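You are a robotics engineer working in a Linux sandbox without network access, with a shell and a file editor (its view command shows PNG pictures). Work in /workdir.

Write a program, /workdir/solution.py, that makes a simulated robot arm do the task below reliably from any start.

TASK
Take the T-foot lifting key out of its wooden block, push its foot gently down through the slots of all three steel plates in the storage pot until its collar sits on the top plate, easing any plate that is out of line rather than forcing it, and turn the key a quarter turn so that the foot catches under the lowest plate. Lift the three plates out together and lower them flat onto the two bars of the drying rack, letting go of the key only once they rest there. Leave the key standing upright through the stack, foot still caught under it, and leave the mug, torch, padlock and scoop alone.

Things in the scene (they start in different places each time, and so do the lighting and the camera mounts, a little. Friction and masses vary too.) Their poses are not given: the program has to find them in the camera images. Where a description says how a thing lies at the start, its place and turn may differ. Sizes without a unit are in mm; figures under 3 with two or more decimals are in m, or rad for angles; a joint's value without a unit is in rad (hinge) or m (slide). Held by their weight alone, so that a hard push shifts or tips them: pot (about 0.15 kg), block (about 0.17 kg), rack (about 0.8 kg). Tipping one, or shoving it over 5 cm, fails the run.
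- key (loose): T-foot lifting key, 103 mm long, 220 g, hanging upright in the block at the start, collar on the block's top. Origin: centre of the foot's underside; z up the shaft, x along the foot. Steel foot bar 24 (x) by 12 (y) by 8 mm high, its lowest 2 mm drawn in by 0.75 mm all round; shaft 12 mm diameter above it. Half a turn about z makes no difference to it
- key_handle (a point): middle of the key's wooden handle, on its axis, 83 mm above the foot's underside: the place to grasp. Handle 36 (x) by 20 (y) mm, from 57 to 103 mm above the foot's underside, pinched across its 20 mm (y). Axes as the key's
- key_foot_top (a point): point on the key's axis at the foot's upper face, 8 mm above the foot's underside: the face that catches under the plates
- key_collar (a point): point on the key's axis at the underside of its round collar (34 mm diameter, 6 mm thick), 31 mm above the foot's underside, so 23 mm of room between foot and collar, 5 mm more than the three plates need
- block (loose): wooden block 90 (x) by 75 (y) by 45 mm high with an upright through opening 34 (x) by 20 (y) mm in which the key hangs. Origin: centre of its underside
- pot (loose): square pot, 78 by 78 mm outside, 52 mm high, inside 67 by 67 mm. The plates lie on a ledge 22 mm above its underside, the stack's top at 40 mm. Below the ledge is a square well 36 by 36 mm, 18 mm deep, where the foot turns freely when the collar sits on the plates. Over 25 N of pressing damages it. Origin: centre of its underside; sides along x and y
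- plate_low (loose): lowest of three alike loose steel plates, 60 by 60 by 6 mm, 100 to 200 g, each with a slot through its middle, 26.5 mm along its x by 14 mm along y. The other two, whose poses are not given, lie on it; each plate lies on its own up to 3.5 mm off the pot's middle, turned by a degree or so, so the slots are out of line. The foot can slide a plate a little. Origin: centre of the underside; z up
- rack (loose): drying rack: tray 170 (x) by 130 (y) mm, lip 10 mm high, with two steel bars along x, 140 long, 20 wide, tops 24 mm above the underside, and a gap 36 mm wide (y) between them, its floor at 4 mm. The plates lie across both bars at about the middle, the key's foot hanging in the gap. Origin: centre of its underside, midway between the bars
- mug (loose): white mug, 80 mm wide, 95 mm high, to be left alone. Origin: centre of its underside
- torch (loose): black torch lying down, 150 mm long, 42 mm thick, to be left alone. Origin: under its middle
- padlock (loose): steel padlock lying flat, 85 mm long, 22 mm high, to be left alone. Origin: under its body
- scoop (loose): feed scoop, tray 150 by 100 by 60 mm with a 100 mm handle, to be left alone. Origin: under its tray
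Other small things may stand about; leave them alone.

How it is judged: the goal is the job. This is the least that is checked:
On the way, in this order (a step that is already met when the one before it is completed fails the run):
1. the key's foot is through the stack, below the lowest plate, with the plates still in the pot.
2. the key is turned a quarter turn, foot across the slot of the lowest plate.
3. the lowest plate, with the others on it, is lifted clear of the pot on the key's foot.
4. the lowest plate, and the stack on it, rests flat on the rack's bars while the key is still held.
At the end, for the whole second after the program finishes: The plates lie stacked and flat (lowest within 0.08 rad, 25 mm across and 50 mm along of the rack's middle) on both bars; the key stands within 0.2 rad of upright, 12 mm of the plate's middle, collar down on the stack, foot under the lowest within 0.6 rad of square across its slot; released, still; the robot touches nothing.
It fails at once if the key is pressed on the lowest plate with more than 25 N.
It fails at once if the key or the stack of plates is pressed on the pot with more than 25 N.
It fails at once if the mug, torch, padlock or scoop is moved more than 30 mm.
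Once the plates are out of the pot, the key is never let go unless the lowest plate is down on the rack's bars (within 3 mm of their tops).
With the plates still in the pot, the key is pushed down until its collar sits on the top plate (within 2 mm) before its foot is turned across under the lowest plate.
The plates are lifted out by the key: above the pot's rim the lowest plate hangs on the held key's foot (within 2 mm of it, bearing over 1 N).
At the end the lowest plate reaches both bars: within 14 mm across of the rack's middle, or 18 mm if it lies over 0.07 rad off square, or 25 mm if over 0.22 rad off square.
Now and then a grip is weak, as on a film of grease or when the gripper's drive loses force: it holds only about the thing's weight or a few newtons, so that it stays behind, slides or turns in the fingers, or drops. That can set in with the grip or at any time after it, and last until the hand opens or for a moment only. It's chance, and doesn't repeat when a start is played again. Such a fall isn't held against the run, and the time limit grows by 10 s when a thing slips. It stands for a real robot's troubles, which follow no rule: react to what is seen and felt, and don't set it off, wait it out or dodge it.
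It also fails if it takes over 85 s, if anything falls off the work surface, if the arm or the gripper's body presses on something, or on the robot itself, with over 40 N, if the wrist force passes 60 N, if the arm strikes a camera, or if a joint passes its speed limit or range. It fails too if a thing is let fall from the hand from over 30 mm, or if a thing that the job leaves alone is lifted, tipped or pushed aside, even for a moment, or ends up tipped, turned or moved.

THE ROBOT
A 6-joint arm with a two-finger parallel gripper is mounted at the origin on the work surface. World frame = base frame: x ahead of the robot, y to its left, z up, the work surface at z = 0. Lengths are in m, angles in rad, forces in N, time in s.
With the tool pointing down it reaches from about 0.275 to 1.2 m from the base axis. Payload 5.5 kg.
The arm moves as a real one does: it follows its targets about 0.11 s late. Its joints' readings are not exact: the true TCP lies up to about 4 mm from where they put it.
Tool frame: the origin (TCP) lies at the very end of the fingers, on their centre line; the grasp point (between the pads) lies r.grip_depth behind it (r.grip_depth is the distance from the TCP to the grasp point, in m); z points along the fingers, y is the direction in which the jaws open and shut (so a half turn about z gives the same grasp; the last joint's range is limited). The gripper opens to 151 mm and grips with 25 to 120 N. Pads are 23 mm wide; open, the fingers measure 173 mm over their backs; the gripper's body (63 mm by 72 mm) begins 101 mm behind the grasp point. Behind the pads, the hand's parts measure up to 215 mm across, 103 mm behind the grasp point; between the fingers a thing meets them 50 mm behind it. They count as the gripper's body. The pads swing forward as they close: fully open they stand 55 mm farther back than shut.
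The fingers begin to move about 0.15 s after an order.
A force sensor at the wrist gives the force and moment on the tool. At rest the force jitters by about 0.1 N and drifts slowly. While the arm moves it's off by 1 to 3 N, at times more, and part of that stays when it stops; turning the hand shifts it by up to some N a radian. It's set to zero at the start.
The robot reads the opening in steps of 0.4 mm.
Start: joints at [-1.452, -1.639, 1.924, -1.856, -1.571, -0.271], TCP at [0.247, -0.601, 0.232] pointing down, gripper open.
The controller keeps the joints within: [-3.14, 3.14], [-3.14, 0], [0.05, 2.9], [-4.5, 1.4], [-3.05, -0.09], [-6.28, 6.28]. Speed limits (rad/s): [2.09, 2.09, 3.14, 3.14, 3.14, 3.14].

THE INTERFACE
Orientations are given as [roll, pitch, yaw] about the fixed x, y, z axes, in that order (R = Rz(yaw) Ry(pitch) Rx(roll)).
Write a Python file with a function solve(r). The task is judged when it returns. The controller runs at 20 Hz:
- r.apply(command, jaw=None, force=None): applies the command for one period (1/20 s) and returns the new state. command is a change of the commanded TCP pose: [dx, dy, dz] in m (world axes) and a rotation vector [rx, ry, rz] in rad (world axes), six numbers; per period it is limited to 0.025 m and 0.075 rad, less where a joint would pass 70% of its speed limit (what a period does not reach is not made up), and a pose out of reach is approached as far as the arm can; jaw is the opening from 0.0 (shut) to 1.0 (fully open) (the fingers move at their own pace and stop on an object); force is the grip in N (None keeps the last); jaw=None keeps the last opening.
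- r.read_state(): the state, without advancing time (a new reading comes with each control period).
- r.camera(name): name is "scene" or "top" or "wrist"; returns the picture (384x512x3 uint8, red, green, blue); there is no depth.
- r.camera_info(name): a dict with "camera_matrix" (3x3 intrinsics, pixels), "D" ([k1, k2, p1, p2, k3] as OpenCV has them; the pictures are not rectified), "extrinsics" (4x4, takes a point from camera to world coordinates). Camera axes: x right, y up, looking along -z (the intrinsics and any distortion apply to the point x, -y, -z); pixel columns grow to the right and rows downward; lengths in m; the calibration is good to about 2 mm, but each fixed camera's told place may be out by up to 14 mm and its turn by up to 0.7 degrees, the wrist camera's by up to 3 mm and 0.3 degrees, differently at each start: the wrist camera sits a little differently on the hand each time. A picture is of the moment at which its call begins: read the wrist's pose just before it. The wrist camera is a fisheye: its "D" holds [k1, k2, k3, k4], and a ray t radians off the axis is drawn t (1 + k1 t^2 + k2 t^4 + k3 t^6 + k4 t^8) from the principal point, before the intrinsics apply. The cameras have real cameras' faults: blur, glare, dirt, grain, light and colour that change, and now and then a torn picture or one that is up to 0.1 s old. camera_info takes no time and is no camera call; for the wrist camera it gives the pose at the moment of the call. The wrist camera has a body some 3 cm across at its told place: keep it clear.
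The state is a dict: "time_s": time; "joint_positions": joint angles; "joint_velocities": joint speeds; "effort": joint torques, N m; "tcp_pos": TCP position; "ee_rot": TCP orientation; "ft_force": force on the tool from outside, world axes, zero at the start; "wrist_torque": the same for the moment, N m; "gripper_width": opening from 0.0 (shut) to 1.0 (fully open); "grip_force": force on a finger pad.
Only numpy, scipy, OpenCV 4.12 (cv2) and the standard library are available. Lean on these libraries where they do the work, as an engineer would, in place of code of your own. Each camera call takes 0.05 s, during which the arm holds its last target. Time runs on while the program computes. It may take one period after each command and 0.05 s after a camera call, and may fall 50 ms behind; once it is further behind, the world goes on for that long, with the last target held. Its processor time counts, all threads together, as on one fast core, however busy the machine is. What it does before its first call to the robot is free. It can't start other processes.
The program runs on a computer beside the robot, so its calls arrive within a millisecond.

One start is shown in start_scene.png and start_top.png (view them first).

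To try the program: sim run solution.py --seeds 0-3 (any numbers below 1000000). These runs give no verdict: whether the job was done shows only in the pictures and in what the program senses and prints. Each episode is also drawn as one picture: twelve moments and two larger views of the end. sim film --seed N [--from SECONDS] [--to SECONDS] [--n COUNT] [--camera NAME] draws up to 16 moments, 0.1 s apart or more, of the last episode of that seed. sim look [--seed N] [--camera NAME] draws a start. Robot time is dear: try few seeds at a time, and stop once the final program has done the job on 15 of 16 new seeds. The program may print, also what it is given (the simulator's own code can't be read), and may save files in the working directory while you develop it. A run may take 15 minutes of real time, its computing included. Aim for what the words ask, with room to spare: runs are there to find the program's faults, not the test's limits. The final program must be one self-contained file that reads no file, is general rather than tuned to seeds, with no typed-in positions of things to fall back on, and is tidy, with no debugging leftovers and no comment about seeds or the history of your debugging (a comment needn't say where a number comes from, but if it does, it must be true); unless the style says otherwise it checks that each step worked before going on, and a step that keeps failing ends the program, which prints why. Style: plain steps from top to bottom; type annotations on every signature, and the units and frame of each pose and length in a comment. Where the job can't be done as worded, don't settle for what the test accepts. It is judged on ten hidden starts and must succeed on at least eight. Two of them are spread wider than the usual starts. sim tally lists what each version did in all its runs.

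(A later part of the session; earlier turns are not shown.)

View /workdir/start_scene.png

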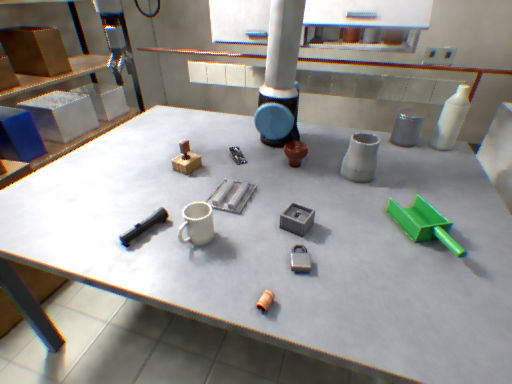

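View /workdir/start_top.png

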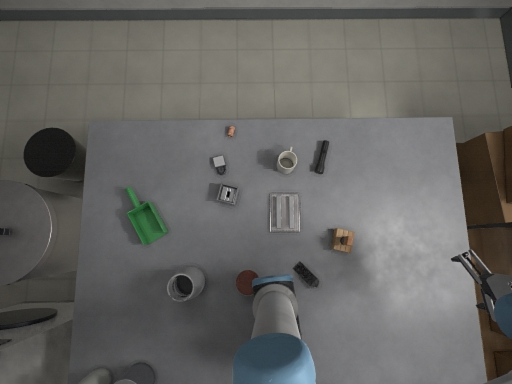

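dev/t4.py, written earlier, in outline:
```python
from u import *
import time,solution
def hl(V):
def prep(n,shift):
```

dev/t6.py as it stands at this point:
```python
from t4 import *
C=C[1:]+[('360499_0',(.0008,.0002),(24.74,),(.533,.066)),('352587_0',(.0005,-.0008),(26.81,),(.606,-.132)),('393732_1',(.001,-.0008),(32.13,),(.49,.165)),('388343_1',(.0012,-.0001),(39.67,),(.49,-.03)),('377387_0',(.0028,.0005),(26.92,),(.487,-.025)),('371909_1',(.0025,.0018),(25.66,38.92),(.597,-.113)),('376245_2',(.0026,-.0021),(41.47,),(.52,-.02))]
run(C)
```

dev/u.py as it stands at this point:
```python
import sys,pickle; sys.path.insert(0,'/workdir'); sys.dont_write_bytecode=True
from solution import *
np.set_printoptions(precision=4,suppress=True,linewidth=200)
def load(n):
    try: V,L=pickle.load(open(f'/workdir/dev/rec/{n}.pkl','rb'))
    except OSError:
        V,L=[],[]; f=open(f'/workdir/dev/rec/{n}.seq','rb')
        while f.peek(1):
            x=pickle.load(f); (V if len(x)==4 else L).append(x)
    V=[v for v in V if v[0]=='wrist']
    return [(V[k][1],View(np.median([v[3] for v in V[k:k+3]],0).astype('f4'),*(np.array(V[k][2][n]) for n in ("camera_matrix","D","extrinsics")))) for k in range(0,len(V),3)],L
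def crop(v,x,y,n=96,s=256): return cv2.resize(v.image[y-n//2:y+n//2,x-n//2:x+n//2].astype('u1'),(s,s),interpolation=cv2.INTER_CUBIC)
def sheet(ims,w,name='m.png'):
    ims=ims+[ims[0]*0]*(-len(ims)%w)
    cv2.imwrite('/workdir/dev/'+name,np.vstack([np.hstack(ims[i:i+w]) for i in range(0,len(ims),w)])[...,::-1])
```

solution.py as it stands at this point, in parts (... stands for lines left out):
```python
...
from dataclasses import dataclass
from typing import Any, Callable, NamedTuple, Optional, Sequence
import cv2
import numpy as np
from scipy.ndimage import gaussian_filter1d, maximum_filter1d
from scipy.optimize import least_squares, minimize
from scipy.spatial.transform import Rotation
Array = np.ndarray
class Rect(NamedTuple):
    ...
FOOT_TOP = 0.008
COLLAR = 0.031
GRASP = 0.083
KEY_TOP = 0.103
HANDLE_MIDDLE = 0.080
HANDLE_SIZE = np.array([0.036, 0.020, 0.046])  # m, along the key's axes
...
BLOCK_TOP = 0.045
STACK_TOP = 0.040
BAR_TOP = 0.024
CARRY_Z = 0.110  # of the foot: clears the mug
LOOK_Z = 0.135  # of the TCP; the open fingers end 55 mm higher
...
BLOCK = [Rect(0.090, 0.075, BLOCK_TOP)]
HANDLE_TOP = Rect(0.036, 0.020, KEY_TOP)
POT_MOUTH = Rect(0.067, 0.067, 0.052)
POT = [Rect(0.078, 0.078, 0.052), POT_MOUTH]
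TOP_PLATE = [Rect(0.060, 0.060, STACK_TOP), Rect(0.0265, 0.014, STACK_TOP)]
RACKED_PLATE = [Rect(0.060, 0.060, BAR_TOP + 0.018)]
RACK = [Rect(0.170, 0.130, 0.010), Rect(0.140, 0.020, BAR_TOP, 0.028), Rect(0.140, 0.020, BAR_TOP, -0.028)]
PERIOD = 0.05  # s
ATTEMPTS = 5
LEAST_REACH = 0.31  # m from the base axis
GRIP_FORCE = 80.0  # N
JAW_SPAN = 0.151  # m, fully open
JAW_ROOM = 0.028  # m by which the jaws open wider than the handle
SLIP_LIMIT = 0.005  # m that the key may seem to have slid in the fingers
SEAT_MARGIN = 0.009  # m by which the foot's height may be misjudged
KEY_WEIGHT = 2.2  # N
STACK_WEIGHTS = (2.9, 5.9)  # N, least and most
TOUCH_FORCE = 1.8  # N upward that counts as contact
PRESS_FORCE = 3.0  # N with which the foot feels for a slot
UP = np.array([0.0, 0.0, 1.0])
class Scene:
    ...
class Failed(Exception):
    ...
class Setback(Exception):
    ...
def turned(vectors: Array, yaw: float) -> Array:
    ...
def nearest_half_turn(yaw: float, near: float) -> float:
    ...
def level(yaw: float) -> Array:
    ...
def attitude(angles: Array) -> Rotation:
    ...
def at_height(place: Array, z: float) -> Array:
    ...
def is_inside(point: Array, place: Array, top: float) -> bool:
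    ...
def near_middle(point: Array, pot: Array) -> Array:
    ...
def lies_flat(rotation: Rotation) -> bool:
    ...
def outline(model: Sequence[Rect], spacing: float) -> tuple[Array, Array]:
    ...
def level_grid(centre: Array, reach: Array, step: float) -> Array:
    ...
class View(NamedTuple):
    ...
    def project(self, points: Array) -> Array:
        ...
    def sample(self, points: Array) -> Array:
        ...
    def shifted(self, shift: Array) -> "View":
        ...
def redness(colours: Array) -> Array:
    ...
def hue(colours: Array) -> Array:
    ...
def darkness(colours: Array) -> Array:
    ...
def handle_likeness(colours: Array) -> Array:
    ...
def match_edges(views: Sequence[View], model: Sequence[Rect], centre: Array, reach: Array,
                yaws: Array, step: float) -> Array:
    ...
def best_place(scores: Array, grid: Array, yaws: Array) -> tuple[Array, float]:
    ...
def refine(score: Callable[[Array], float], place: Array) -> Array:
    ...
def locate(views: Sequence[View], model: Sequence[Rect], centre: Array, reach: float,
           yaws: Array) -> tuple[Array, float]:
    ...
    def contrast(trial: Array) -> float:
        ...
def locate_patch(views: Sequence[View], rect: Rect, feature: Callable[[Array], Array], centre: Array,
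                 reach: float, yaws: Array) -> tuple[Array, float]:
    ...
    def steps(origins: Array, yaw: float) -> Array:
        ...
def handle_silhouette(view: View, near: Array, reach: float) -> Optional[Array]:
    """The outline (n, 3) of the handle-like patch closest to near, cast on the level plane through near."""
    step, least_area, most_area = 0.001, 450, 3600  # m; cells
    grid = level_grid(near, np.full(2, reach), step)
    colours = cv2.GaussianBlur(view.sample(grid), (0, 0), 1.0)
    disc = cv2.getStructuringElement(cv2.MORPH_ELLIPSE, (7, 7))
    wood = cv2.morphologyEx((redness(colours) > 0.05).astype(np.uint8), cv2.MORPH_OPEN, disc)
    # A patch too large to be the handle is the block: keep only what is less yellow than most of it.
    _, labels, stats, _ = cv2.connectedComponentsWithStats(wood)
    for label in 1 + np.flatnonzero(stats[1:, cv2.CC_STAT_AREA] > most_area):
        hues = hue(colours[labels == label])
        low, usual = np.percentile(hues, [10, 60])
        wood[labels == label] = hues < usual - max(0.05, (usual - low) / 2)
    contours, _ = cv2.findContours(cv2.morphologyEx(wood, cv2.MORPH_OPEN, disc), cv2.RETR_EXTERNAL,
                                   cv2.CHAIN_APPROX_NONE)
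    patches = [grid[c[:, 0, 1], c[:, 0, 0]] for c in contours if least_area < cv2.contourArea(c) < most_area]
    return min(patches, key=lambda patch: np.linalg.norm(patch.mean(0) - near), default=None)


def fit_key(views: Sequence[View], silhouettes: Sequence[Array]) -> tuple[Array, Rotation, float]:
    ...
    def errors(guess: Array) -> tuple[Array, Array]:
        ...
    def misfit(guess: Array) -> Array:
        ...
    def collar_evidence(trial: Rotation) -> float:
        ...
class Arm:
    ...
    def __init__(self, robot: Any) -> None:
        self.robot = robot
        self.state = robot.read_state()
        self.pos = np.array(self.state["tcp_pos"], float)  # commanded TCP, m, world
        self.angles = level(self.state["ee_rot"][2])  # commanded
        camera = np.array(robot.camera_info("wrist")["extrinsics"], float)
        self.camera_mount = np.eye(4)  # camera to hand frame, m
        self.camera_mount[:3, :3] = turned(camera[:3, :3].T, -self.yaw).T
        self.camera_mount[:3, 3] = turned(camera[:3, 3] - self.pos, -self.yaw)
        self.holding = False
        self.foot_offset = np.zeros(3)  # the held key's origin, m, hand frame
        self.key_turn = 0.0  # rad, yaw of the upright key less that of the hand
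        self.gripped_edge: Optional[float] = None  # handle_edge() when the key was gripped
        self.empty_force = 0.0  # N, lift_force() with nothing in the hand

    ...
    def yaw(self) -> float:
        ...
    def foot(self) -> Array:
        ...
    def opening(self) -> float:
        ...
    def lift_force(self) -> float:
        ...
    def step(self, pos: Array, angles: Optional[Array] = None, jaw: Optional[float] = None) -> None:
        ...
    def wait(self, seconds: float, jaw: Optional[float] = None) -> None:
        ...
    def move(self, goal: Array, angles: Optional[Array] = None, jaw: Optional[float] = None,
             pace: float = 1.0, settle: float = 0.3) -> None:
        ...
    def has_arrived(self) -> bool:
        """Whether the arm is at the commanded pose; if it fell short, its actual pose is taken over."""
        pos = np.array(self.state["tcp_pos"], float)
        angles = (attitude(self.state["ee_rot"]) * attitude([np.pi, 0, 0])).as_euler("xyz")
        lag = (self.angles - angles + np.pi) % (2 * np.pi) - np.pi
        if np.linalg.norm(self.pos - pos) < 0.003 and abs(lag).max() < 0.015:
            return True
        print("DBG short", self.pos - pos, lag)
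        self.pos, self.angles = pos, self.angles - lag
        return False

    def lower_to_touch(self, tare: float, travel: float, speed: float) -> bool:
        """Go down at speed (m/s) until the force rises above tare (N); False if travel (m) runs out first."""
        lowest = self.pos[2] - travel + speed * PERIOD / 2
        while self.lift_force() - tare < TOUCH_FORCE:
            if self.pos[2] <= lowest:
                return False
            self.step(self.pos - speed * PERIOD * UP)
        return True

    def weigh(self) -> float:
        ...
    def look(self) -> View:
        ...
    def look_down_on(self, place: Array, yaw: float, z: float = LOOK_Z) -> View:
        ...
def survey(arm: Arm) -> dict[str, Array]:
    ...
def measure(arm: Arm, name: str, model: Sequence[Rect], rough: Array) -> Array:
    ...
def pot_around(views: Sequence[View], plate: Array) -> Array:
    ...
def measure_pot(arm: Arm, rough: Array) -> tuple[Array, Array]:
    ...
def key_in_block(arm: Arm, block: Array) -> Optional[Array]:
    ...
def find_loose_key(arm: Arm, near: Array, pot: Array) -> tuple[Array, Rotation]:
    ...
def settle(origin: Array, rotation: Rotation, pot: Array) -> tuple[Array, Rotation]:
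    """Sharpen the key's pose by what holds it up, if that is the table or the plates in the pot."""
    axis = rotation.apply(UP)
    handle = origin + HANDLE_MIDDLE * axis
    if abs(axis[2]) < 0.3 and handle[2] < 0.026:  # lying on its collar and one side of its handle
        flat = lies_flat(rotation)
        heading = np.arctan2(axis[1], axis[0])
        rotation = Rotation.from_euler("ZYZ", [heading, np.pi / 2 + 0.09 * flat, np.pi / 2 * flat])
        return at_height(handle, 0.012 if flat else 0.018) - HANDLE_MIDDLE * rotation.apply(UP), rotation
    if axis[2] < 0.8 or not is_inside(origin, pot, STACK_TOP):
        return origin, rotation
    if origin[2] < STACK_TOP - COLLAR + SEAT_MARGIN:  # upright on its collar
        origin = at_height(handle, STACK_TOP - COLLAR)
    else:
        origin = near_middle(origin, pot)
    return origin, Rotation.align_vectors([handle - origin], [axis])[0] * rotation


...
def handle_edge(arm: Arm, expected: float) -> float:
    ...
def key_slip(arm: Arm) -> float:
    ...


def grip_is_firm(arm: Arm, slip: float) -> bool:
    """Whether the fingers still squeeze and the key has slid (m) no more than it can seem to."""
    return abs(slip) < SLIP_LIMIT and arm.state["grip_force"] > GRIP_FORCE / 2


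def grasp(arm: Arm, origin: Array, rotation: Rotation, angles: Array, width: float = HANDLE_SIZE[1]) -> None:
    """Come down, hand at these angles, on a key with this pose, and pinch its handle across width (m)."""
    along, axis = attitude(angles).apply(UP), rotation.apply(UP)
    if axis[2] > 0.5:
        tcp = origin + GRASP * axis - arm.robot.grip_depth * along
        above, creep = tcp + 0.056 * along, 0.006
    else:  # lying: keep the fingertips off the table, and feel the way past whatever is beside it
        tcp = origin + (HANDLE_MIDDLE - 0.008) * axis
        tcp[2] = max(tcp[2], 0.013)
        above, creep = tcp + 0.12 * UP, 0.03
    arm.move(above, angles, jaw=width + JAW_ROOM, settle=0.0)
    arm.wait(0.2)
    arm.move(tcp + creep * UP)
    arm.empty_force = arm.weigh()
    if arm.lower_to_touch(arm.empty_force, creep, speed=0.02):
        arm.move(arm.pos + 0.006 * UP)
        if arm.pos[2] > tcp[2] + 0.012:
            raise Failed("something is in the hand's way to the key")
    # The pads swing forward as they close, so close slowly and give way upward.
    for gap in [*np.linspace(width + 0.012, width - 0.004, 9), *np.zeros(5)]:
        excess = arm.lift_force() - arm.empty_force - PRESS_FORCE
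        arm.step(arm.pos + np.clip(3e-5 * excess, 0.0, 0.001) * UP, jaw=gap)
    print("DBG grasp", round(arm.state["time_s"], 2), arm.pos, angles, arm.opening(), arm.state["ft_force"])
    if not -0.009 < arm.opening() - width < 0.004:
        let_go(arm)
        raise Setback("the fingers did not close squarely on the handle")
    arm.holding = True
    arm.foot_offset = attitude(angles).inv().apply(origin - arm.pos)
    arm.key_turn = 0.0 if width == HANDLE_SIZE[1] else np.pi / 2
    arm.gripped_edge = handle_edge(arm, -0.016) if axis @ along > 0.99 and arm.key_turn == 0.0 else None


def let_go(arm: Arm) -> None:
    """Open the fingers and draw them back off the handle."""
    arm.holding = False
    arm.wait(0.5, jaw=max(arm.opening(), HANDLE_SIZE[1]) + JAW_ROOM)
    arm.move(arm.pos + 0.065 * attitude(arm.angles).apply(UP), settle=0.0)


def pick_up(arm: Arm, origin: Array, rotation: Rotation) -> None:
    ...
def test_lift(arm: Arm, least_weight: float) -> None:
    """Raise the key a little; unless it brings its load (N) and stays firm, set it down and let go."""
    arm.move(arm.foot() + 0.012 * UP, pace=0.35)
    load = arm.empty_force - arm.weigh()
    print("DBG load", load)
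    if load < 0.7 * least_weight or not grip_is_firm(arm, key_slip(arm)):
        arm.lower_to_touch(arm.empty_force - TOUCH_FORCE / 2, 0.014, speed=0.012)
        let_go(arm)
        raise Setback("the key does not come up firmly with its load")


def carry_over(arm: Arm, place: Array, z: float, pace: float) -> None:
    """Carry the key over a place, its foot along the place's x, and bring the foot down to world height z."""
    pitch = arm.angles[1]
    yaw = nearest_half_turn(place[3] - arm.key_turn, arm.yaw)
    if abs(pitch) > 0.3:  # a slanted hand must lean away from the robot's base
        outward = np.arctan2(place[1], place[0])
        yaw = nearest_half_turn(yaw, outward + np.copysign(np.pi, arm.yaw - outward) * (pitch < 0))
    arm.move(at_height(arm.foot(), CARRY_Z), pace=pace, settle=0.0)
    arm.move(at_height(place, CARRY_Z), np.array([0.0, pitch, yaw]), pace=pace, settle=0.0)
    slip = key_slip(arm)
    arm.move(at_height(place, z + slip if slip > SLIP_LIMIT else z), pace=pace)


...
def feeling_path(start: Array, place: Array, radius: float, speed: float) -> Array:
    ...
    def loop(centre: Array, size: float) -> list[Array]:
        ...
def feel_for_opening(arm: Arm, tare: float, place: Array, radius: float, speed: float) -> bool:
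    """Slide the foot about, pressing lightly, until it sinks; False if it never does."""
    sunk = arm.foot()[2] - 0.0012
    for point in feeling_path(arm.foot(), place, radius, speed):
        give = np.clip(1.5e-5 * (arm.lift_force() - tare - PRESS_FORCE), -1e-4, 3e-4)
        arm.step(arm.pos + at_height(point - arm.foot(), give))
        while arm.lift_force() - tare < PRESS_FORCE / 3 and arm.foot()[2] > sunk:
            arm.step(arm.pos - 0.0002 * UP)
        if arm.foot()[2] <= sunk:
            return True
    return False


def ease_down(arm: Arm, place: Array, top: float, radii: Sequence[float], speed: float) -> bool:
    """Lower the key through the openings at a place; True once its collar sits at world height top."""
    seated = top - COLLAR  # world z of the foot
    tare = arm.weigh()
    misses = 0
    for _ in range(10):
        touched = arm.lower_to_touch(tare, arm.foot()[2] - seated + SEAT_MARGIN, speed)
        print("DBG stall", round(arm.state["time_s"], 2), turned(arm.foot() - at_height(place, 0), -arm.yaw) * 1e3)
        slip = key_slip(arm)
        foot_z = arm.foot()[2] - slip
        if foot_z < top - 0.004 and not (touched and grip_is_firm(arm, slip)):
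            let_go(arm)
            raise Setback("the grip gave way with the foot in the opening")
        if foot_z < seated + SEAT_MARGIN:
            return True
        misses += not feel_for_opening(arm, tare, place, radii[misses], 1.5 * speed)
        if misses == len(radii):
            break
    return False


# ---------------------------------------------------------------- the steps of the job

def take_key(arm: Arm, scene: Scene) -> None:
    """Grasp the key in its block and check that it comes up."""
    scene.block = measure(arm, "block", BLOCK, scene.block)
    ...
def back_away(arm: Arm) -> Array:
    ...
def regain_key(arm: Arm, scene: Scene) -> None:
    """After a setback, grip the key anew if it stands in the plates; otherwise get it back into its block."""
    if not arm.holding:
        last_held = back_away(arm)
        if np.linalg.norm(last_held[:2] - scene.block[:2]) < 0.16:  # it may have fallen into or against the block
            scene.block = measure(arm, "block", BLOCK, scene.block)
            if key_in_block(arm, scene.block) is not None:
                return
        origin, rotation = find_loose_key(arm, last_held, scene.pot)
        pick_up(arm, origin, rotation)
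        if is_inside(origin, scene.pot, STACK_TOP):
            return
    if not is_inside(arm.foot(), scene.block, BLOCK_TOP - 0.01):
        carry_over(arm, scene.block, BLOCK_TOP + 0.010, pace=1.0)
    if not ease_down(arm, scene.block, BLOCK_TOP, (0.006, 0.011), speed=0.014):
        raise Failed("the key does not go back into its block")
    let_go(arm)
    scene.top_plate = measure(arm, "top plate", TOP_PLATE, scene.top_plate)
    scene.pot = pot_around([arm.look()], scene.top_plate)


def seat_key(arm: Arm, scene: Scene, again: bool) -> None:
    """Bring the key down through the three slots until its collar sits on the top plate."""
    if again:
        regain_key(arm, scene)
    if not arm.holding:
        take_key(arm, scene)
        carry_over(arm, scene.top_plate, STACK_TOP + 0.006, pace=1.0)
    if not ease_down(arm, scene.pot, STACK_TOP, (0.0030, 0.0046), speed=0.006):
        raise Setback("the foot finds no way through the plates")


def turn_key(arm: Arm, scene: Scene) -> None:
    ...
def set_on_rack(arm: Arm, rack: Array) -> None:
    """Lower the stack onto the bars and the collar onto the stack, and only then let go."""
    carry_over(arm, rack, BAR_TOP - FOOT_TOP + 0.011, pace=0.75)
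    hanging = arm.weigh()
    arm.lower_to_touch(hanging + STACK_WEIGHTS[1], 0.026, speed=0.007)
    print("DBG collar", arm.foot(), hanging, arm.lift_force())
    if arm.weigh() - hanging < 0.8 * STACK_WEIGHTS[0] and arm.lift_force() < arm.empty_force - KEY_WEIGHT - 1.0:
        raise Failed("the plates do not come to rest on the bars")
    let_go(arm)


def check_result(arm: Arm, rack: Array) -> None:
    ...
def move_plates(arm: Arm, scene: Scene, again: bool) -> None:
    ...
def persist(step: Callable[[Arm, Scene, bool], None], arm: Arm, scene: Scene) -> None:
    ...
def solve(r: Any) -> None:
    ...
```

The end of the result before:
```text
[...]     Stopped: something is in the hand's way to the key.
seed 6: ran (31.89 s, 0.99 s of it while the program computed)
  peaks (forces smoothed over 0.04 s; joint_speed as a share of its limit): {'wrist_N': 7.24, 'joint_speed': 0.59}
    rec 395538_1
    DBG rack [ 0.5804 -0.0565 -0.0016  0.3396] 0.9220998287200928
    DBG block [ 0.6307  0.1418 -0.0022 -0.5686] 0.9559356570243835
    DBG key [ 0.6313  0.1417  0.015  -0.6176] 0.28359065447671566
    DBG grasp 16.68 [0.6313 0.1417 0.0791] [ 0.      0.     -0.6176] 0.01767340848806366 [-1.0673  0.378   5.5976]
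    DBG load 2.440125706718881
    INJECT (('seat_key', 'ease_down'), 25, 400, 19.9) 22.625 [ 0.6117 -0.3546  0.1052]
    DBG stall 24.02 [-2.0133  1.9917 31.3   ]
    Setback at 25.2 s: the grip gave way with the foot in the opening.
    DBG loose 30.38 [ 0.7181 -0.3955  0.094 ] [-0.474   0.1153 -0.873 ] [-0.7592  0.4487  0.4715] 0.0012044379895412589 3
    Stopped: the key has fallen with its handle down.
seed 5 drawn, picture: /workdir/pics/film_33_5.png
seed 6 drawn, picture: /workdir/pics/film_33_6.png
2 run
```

```bash
cd /workdir; sim film --seed 6 --from 23.6 --to 25.8 --n 12 --camera wrist; cd dev; cat > t6.py <<'E'
from t4 import *
run([('371909_2',(.0025,.0018),(25.74,),(.62,-.125)),('395538_1',(.0019,-.0005),(30.38,),(.68,-.385))])
V,L=load('395538_1')
for c,j,s in L[::2]:
  if 22.5<s['time_s']<25.2: print(round(s['time_s'],2),(s['tcp_pos']*1e3).round(1),s['ft_force'].round(1),round(s['gripper_width']*151,1),round(s['grip_force']))
E
python3 t6.py
```

View /workdir/dev/m.png

View /workdir/pics/part_2_6.png

```text
picture: /workdir/pics/part_2_6.png
371909_2 25.74 [ 0.6487 -0.0529  0.0223] [-0.3334 -0.9266 -0.1737] [-0.8869  0.3708 -0.2755] 0.0016175352890089245 0.052103659999999996
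395538_1 30.38 [ 0.7169 -0.396   0.0943] [-0.4596  0.1221 -0.8797] [-0.7772  0.4241  0.4649] 0.0011663408832143746 0.04667845799999992
22.52 [ 611.7 -354.6  105.8] [-0.8  0.1 -2.1] 17.3 80
22.62 [ 611.7 -354.6  105.2] [-0.8  0.2 -2.2] 17.3 80
22.73 [ 611.7 -354.6  104.6] [-0.9  0.5 -2.1] 17.3 80
22.82 [ 611.7 -354.6  104. ] [-0.7  0.3 -2. ] 19.8 6
22.93 [ 611.7 -354.6  103.4] [-0.8  0.3 -2.1] 19.8 4
23.02 [ 611.7 -354.6  102.8] [-0.8  0.1 -2.1] 19.8 4
23.12 [ 611.7 -354.6  102.2] [-0.6  0.2 -2.3] 19.8 4
23.23 [ 611.7 -354.6  101.6] [-0.6  0.  -1.6] 19.8 4
23.32 [ 611.7 -354.6  101. ] [-0.6  0.  -2. ] 19.8 4
23.43 [ 611.7 -354.6  100.4] [-0.8 -0.  -2.2] 19.8 4
23.52 [ 611.7 -354.6   99.8] [-0.8  0.1 -2. ] 19.8 4
23.62 [ 611.7 -354.6   99.2] [-0.6 -0.2 -1.9] 19.8 4
23.73 [ 611.7 -354.6   98.6] [-0.5 -0.3 -1.9] 19.8 3
23.82 [ 611.7 -354.6   98. ] [-0.7 -0.  -1.7] 19.8 3
23.93 [ 611.7 -354.6   97.4] [-0.6  0.1 -1.9] 19.8 3
24.02 [ 611.8 -354.7   97. ] [-0.7  0.2  2. ] 19.8 4
24.27 [ 612.1 -354.9   96.8] [-1.4  0.7  4.7] 19.8 4
24.38 [ 612.  -354.8   96.6] [-0.5  0.1  0.2] 26.2 0
24.48 [ 611.9 -354.7   96.4] [-0.6 -0.3 -0.2] 42.4 0
24.57 [ 611.9 -354.7   96.4] [-0.6 -0.4  0.1] 48.1 0
24.68 [ 611.9 -354.7   96.4] [-0.5 -0.4 -0. ] 48.1 0
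24.77 [ 611.7 -354.6   97.2] [-0.7 -0.2 -1.3] 48.1 0
24.88 [ 611.5 -354.4  104. ] [-0.6 -0.1 -2.1] 48.1 0
24.98 [ 611.6 -354.5  119.2] [-0.  -0.3 -0.9] 48.1 0
25.07 [ 611.9 -354.8  138.1] [-0.1  0.8  0.7] 48.1 0
25.18 [ 612.2 -355.   153.5] [-0.1  0.9  2. ] 48.1 0
```

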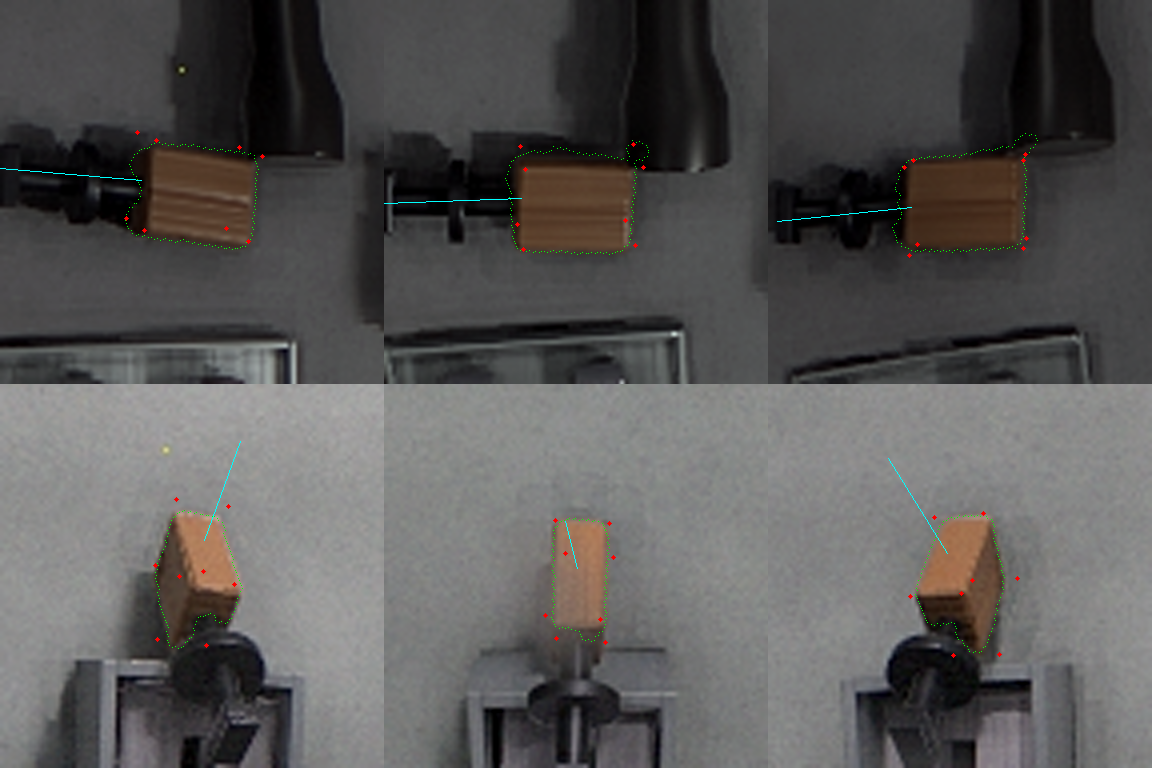

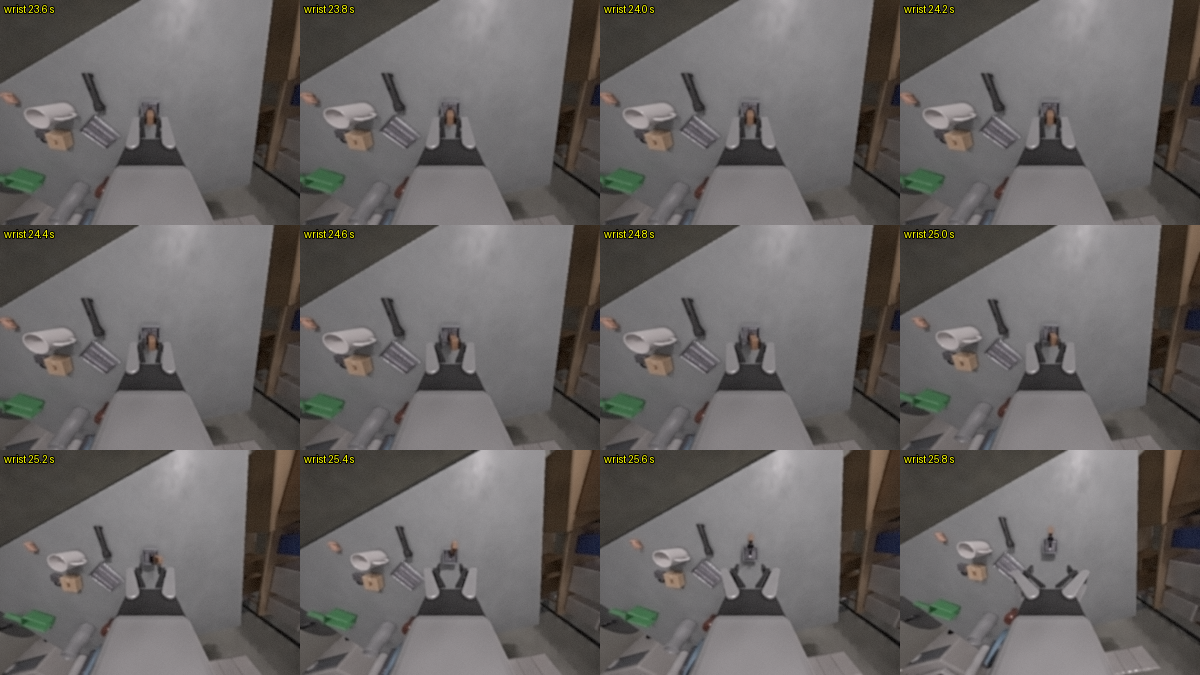

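```bash
cd /workdir; python3 - <<'E'
s=open('solution.py').read()
def rep(a,b):
    global s
    assert s.count(a)==1,a
    s=s.replace(a,b)
def cut(a,b,new):
    global s
    i=s.index(a); j=s.index(b,i); s=s[:i]+new+s[j:]
cut("    # The pads swing",'    print("DBG grasp"',"    pinch(arm, width)\n")
rep('''def grasp(''','''def pinch(arm: Arm, width: float) -> None:
    """Close slowly from a little over width (m), giving way upward as the pads swing forward."""
    for gap in [*np.linspace(width + 0.012, width - 0.004, 9), *np.zeros(5)]:
        excess = arm.lift_force() - arm.empty_force - PRESS_FORCE
        arm.step(arm.pos + np.clip(3e-5 * excess, 0.0, 0.001) * UP, jaw=gap)


def grasp(''')
cut("        if foot_z < top - 0.004 and not","    return False\n\n\n# ---------------------------------------------------------------- the steps",'''        if foot_z < seated + SEAT_MARGIN:
            if touched and grip_is_firm(arm, slip):
                return True
            let_go(arm)
            raise Setback("the key hangs on its collar, but the grip has given way")
        if not feel_for_opening(arm, tare, place, radii[misses], 1.5 * speed):
            misses += 1
            if misses == len(radii):
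                break
            if foot_z < top - 0.004:
                # A weak grip cannot steer the foot. Renew it, the fingers staying close so that the key cannot topple.
                pinch(arm, HANDLE_SIZE[0 if arm.key_turn else 1])
''')
rep("(0.0030, 0.0046)","(0.0030, 0.0042, 0.0055)")
rep("(redness(colours) > 0.05).astype","(redness(colours) > 0.06).astype")
rep("if abs(axis[2]) < 0.3 and handle[2]","if -0.3 < axis[2] < 0.5 and handle[2]")
open('solution.py','w').write(s)
E
mk(){ cat solution.py dev/rec.txt dev/inj.txt > dev/run.py; echo "PLAN=$1" >> dev/run.py; }
mk "{395538:(('seat_key','ease_down'),25,400,20.05),385202:(('seat_key','ease_down'),25,400,20.05),377387:(('seat_key','carry_over'),20,8,24)}"
for s in 0 6 9; do sim run dev/run.py --seeds $s | grep -v "survey\|printed\|DBG plate"; done
```

```text
seed 0: ran (55.08 s, 1.08 s of it while the program computed)
  peaks (forces smoothed over 0.04 s; joint_speed as a share of its limit): {'wrist_N': 10.37, 'joint_speed': 0.64}
    rec 385202_2
    DBG rack [ 0.5129  0.2911 -0.0023 -0.5046] 0.884937584400177
    DBG block [ 0.437  -0.0049 -0.0033 -0.1241] 0.8752996921539307
    DBG key [ 0.4358 -0.0039  0.0107 -0.1032] 0.26834819879327515
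    DBG grasp 18.17 [ 0.4358 -0.0039  0.0792] [ 0.      0.     -0.1032] 0.017319940318302387 [-1.6088 -0.0144  5.9858]
    DBG load 2.3025258353896643
    DBG edge 19.42 -16.0 -16.0 79.9 -2.0
    DBG edge 21.02 -16.5 -16.0 79.9 -2.1
    INJECT (('seat_key', 'ease_down'), 25, 400, 20.05) 23.2167 [ 0.4128 -0.2232  0.1053]
    DBG stall 23.57 [-1.4237  2.6279 37.6   ]
    DBG edge 23.57 -11.8 -16.0 1.0 1.9
    DBG stall 28.97 [ 0.4242 -0.7829 17.9544]
    DBG edge 28.97 -12.8 -16.0 0.8 1.5
    Setback at 30.1 s: the key hangs on its collar, but the grip has given way.
    DBG loose 35.42 [ 0.4097 -0.2271  0.0092] [0.0235 0.0094 0.9997] [-0.6535  0.7569  0.0082] 0.0007708427442989848 3
    DBG grasp 38.58 [ 0.4116 -0.2263  0.0742] [ 0.      0.     -0.8585] 0.017319940318302387 [-0.1291  0.114   5.6486]
    DBG stall 39.92 [-0.0587 -0.3052  9.    ]
    DBG edge 39.92 -17.5 -17.5 80.8 4.3
    DBG load 6.881617646959423
    DBG edge 44.17 -17.2 -17.5 80.7 -6.7
    DBG edge 47.62 -16.8 -17.5 80.7 -7.2
    DBG collar [0.5129 0.2911 0.0109] -6.577577637999805 6.014302195610748
    DBG final [-0.0004 -0.0001  0.0192] 0.8645069707934563 [-0.0011  0.0005 -0.0031] 0.9141056537628174 -0.014622406125232024
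    Done: the plates lie on the rack with the key standing through them.
seed 0 drawn, picture: /workdir/pics/film_34_0.png
1 run
seed 6: ran (35.21 s, 0.91 s of it while the program computed)
  peaks (forces smoothed over 0.04 s; joint_speed as a share of its limit): {'wrist_N': 7.08, 'joint_speed': 0.59}
    rec 395538_2
    DBG rack [ 0.5803 -0.0565 -0.0014  0.3386] 0.9223981499671936
    DBG block [ 0.6306  0.1418 -0.0022 -0.5679] 0.9525143504142761
    DBG key [ 0.6314  0.1416  0.0157 -0.6081] 0.31260796397234675
    DBG grasp 16.59 [0.6314 0.1416 0.0791] [ 0.      0.     -0.6081] 0.01767340848806366 [-0.8998  0.1573  5.3001]
    DBG load 2.3901311838126658
    DBG edge 17.84 -17.2 -17.2 79.9 -2.2
    DBG edge 20.34 -17.0 -17.2 79.9 -2.3
    INJECT (('seat_key', 'ease_down'), 25, 400, 20.05) 22.5417 [ 0.6117 -0.3546  0.1052]
    DBG stall 22.84 [-1.9861  1.9272 37.9   ]
    DBG edge 22.84 -14.0 -17.2 0.2 0.6
    Setback at 28.2 s: the key has slipped out of the fingers.
    DBG loose 33.69 [ 0.7161 -0.3932  0.0952] [-0.4309  0.1163 -0.8949] [ 0.8102 -0.3868 -0.4404] 0.0011613240816809724 3
    Stopped: the key has fallen with its handle down.
seed 6 drawn, picture: /workdir/pics/film_35_6.png
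1 run
seed 9: ran (82.28 s, 1.03 s of it while the program computed)
  peaks (forces smoothed over 0.04 s; joint_speed as a share of its limit): {'wrist_N': 22.08, 'joint_speed': 0.61}
    rec 377387_1
    DBG rack [ 0.4689  0.2884 -0.0037 -0.4483] 0.9373415112495422
    DBG block [ 0.574   0.107  -0.005   0.2979] 0.9270985722541809
    DBG key [0.5749 0.1077 0.0134 0.3166] 0.3502818667412033
    DBG grasp 17.82 [0.5749 0.1077 0.0792] [0.     0.     0.3166] 0.01767340848806366 [-1.1602  0.5036  5.6586]
    DBG load 2.439872908511699
    DBG edge 19.07 -17.0 -17.0 79.9 -2.5
    INJECT (('seat_key', 'carry_over'), 20, 8, 24) 20.2167 [0.5603 0.0437 0.175 ]
    Setback at 20.8 s: the key has slipped out of the fingers.
    DBG loose 25.97 [ 0.5521 -0.0577  0.0148] [-0.4369 -0.8995  0.0032] [ 0.8907 -0.4331 -0.1382] 0.0014959944433211752 3
    DBG grasp 31.83 [ 0.5206 -0.1225  0.0209] [ 0.     -0.8     1.1186] 0.02969132625994695 [1.5309 1.1546 9.9385]
    DBG stall 42.93 [ 0.   0.  11.6]
    DBG top plate [ 0.4977 -0.2168 -0.004   0.438 ] 0.9533974528312683
    DBG block [ 0.5738  0.1069 -0.0047  0.2991] 0.9145375490188599
    DBG key [0.5731 0.1068 0.012  0.3048] 0.2799985595740448
    DBG grasp 51.88 [0.5731 0.1068 0.0792] [0.     0.     0.3048] 0.01767340848806366 [-1.0575  0.3408  5.6669]
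    DBG load 2.365390171928522
    DBG edge 53.13 -17.0 -16.8 79.9 -2.6
    DBG edge 55.03 -16.5 -16.8 79.9 -2.3
    DBG stall 58.28 [ 1.9373  1.5873 33.4   ]
    DBG edge 58.28 -16.8 -16.8 80.2 0.4
    DBG stall 58.83 [ 1.9373  1.5873 31.8938]
    DBG edge 58.83 -16.8 -16.8 80.3 0.2
    DBG stall 60.58 [ 3.495   1.9166 27.53  ]
    DBG edge 60.58 -16.8 -16.8 81.0 3.6
    DBG stall 63.03 [ 0.5987  0.3283 25.935 ]
    DBG edge 63.03 -16.8 -16.8 80.5 0.3
    DBG stall 67.23 [-0.0603  1.7741  8.8084]
    DBG edge 67.23 -16.8 -16.8 80.9 3.3
    DBG load 6.4506820072654705
    DBG edge 71.48 -16.5 -16.8 80.7 -6.7
    DBG edge 74.83 -16.5 -16.8 80.8 -6.9
    DBG collar [0.4689 0.2884 0.0105] -6.3414789648552965 6.242317726168227
    DBG final [0.0004 0.0003 0.0201] 0.8712418599354844 [ 0.0003  0.0016 -0.0049] 0.8612216711044312 -0.02198265994782378
    Done: the plates lie on the rack with the key standing through them.
seed 9 drawn, picture: /workdir/pics/film_36_9.png
1 run
```

```bash
cd /workdir; sim film --seed 6 --from 22.8 --to 28.3 --n 12 --camera wrist | tee dev/f.txt; cd dev; python3 -c "
from u import *
V,L=load('395538_2')
for c,j,s in L[::3]:
  if 22.5<s['time_s']<28.3: print(round(s['time_s'],2),(s['tcp_pos']*1e3).round(1),s['ft_force'].round(1),round(s['gripper_width']*151,1),round(s['grip_force'],1))
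im=cv2.imread(open('f.txt').read().split()[-1])[...,::-1]
sheet([cv2.resize(im[y*225+75:y*225+150,x*300+112:x*300+187],(250,250),interpolation=cv2.INTER_CUBIC) for y in range(3) for x in range(4)],6)
V,L=load('377387_1')
print([(round(s['time_s'],2),s['ft_force'].round(0)) for c,j,s in L if np.linalg.norm(s['ft_force'])>11])
"
```

View /workdir/dev/m.png

```text
picture: /workdir/pics/part_3_6.png
22.64 [ 611.7 -354.6  104.6] [-0.8  0.3 -2.3] 17.3 79.9
22.79 [ 611.8 -354.6  103.8] [-0.5  0.6 -0.3] 20.1 0.3
23.09 [ 611.9 -354.8  103.1] [-0.9 -0.1  0.4] 20.1 0.1
23.24 [ 612.2 -355.5  103. ] [-0.8  0.1  0.2] 20.1 0.9
23.39 [ 613.  -355.7  103. ] [ 0.9 -0.8 -0.4] 20.1 1.2
23.54 [ 613.4 -354.8  103. ] [-0.4 -1.8  0.6] 20.1 3.4
23.69 [ 612.9 -353.8  103. ] [-0.3 -1.5  0.5] 20.1 3.0
23.84 [ 611.8 -353.6  103.1] [ 0.1 -0.8  1.3] 20.1 2.7
23.99 [ 610.8 -354.2  103.1] [-0.1  0.   1.7] 20.1 1.4
24.14 [ 610.6 -355.3  103.1] [0.  0.9 1.8] 20.1 2.6
24.29 [ 611.4 -356.   103. ] [-0.2  0.6  0.7] 20.1 2.0
24.44 [ 612.2 -355.9  102.9] [-0.3 -0.3 -0.3] 20.1 1.0
24.59 [ 612.1 -355.2  102.9] [-0.  -0.4  0. ] 20.1 0.7
24.74 [ 612.4 -355.9  102.9] [-0.8 -0.   0.1] 20.1 0.0
24.89 [ 612.9 -357.   102.8] [-0.4  0.1  0.1] 20.1 0.0
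25.04 [ 613.4 -358.3  102.8] [-0.7  0.1  0.1] 20.1 0.0
25.19 [ 614.  -359.5  102.7] [-0.4  0.1  0.4] 20.1 0.0
25.34 [ 614.9 -359.5  102.7] [-0.6 -0.   0.3] 20.1 0.0
25.49 [ 615.6 -358.5  102.6] [-0.6 -0.   0.1] 20.1 0.0
25.64 [ 615.9 -357.3  102.6] [-0.6  0.3 -0.2] 20.1 0.0
25.79 [ 615.6 -356.   102.6] [-0.4  0.2  0.4] 20.1 0.0
25.94 [ 614.8 -355.   102.5] [-0.6  0.   0.1] 20.1 0.0
26.09 [ 613.6 -354.4  102.5] [-0.6 -0.1  0. ] 20.1 0.0
26.24 [ 612.3 -354.4  102.5] [-0.4  0.   0. ] 20.1 0.0
26.39 [ 611.1 -355.   102.4] [-0.5  0.1 -0.2] 20.1 0.0
26.54 [ 610.3 -356.1  102.4] [-0.6  0.3  0.2] 20.1 0.0
26.69 [ 610.1 -357.3  102.3] [-0.4  0.3  0.2] 20.1 0.0
26.84 [ 610.4 -358.6  102.3] [-1.   0.   0.3] 20.1 0.0
26.99 [ 611.2 -359.6  102.2] [-0.7  0.1 -0.1] 20.1 0.0
27.14 [ 612.4 -360.1  102.2] [-0.6  0.1  0.1] 20.1 0.0
27.29 [ 613.7 -360.1  102.2] [-0.5 -0.   0.3] 20.1 0.0
27.44 [ 613.8 -359.2  102.1] [-0.7 -0.1  0.2] 20.1 0.0
27.59 [ 613.3 -358.   102.1] [-0.7  0.2  0.1] 20.1 0.0
27.74 [ 613.1 -357.6  102.1] [-0.6  0.2  0.3] 26.5 0.0
27.89 [ 613.1 -357.5  102.1] [-0.6  0.   0.3] 26.2 0.0
28.04 [ 613.1 -357.5  102.1] [-0.6  0.2  0.2] 20.1 0.0
28.19 [ 613.1 -357.5  102.1] [-0.7 -0.   0.1] 9.5 0.0
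[(31.78, array([-0.,  1., 15.])), (42.98, array([-3., -4., 18.])), (43.03, array([-4., -4., 22.])), (43.08, array([-4., -4., 22.])), (78.68, array([-3., -0., 11.])), (78.73, array([-3., -1., 11.])), (78.78, array([-3., -0., 11.])), (78.83, array([-3., -1., 11.])), (78.88, array([-3., -1., 11.])), (78.93, array([-3., -1., 11.]))]
```

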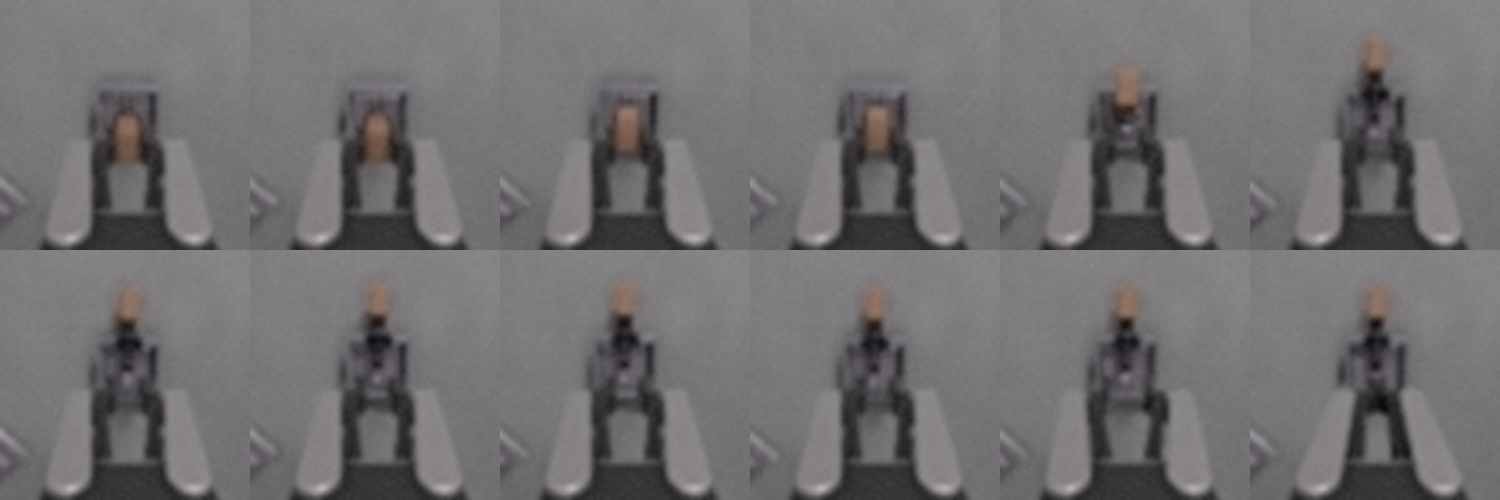

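```bash
cd /workdir; python3 - <<'E'
s=open('solution.py').read()
def rep(a,b):
    global s
    assert s.count(a)==1,a
    s=s.replace(a,b)
def cut(a,b,new):
    global s
    i=s.index(a); j=s.index(b,i); s=s[:i]+new+s[j:]
rep('''def let_go(''','''def renew_grip(arm: Arm) -> None:
    """Grip the key afresh while it stands on its foot, the fingers staying close so that it cannot topple."""
    print(f"Renewing the grip at {arm.state['time_s']:.1f} s.")
    pinch(arm, HANDLE_SIZE[0 if arm.key_turn else 1])
    arm.known_slip = key_slip(arm)


def watch_grip(arm: Arm) -> float:
    """Renew the grip if it has weakened or the key has moved in it. Returns the key's whole slip (m)."""
    slip = key_slip(arm)
    if grip_is_firm(arm, slip - arm.known_slip):
        return slip
    renew_grip(arm)
    return arm.known_slip


def let_go(''')
rep('''        self.empty_force = 0.0''','''        self.known_slip = 0.0  # m, key_slip() when the grip was last renewed
        self.empty_force = 0.0''')
rep('''    arm.holding = True
''','''    arm.holding, arm.known_slip = True, 0.0
''')
rep('''    for point in feeling_path(arm.foot(), place, radius, speed):
''','''    for count, point in enumerate(feeling_path(arm.foot(), place, radius, speed), 1):
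        if count % 13 == 0:
            watch_grip(arm)
''')
rep('''        slip = key_slip(arm)
        foot_z''','''        slip = watch_grip(arm)
        foot_z''')
cut("            if foot_z < top - 0.004:\n","    return False\n\n\n# ---------------------------------------------------------------- the steps",'''            if foot_z < top - 0.004:  # the key may be swivelling in a weak grip
                renew_grip(arm)
''')
rep('''            self.step(self.pos - speed * PERIOD * UP)
        return True''','''            self.step(self.pos - speed * PERIOD * UP)
        self.step(self.pos + speed * PERIOD / 2 * UP)  # the command runs ahead of the arm
        return True''')
rep("arm.lower_to_touch(hanging + STACK_WEIGHTS[1], 0.026, speed=0.007)","arm.lower_to_touch(min(hanging + STACK_WEIGHTS[1], arm.empty_force), 0.026, speed=0.006)")
rep("speed=0.014","speed=0.012")
open('solution.py','w').write(s)
E
mk(){ cat solution.py dev/rec.txt dev/inj.txt > dev/run.py; echo "PLAN=$1" >> dev/run.py; }
mk "{395538:(('seat_key','ease_down'),25,400,20.05),0:(('seat_key','feel_for_opening'),3,400,20.05)}"
for s in 5-6; do sim run dev/run.py --seeds $s | grep -v "survey\|printed\|DBG plate"; done
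```

```text
seed 5: ran (51.33 s, 1.02 s of it while the program computed)
  peaks (forces smoothed over 0.04 s; joint_speed as a share of its limit): {'wrist_N': 7.89, 'joint_speed': 0.5}
    rec 371909_3
    DBG rack [ 0.4862 -0.0692 -0.0074 -0.2789] 0.841471791267395
    DBG block [ 0.6484  0.2335 -0.0065 -0.2255] 0.9372960925102234
    DBG key [ 0.6499  0.2338  0.0137 -0.2388] 0.3847785804524026
    DBG grasp 17.35 [0.6499 0.2338 0.0791] [ 0.      0.     -0.2388] 0.01767340848806366 [-0.4673 -0.4509  4.8958]
    DBG load 2.277718395323598
    DBG edge 18.6 -15.8 -15.8 79.9 -2.2
    DBG edge 21.15 -15.8 -15.8 79.9 -1.6
    DBG stall 24.4 [ 1.83   -0.1409 33.85  ]
    DBG edge 24.4 -15.8 -15.8 80.7 4.6
    INJECT (('seat_key', 'feel_for_opening'), 3, 400, 20.05) 24.7 [ 0.5466 -0.2735  0.0993]
    DBG edge 25.2 -15.8 -15.8 0.7 0.8
    Renewing the grip at 25.2 s.
    DBG edge 26.05 -17.0 -15.8 79.4 5.4
    DBG edge 26.9 -16.8 -15.8 79.6 5.9
    DBG edge 27.7 -16.8 -15.8 79.7 1.1
    DBG edge 28.5 -17.0 -15.8 79.8 2.3
    DBG edge 29.3 -16.5 -15.8 79.7 0.4
    DBG stall 30.4 [ 1.2852  2.6832 31.7769]
    DBG edge 30.4 -16.5 -15.8 80.5 1.6
    DBG stall 31.95 [ 0.7841  1.1781 26.0881]
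    DBG edge 31.95 -16.8 -15.8 80.3 1.4
    DBG edge 32.7 -16.8 -15.8 80.4 0.9
    DBG stall 36.05 [1.547  2.5707 9.3716]
    DBG edge 36.05 -16.8 -15.8 80.9 4.2
    DBG load 6.3700568055287246
    DBG edge 40.3 -17.0 -15.8 80.4 -6.5
    DBG edge 43.45 -16.8 -15.8 80.4 -6.1
    DBG collar [ 0.4862 -0.0692  0.011 ] -6.125729251388158 6.911135396912679
    DBG final [-0.0009 -0.0005  0.0308] 0.5836395150392948 [-0.0012 -0.0005  0.0035] 0.8351728320121765 -0.026123475267026908
    Done: the plates lie on the rack with the key standing through them.
seed 6: ran (30.72 s, 0.92 s of it while the program computed)
  peaks (forces smoothed over 0.04 s; joint_speed as a share of its limit): {'wrist_N': 7.16, 'joint_speed': 0.59}
    rec 395538_3
    DBG rack [ 0.5804 -0.0564 -0.0014  0.3389] 0.9228171110153198
    DBG block [ 0.6307  0.1418 -0.0021 -0.5667] 0.9527541399002075
    DBG key [ 0.6315  0.1416  0.018  -0.5766] 0.31833847940055077
    DBG grasp 16.61 [0.6315 0.1416 0.0791] [ 0.      0.     -0.5766] 0.01767340848806366 [-1.0022 -0.1032  5.4414]
    DBG load 2.427166490227434
    DBG edge 17.86 -17.5 -17.8 79.9 -2.2
    DBG edge 20.36 -17.2 -17.8 79.9 -2.5
    INJECT (('seat_key', 'ease_down'), 25, 400, 20.05) 22.5583 [ 0.6118 -0.3546  0.1052]
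    DBG stall 22.91 [-1.9819  1.9892 38.05  ]
    DBG edge 22.91 -14.5 -17.8 0.1 0.2
    Renewing the grip at 22.9 s.
    Setback at 23.7 s: the key has slipped out of the fingers.
    DBG loose 29.21 [ 0.7153 -0.3922  0.0954] [-0.4205  0.1167 -0.8998] [ 0.8142 -0.389  -0.431 ] 0.001156964587293791 3
    Stopped: the key has fallen with its handle down.
seed 5 drawn, picture: /workdir/pics/film_38_5.png
seed 6 drawn, picture: /workdir/pics/film_38_6.png
2 run
```

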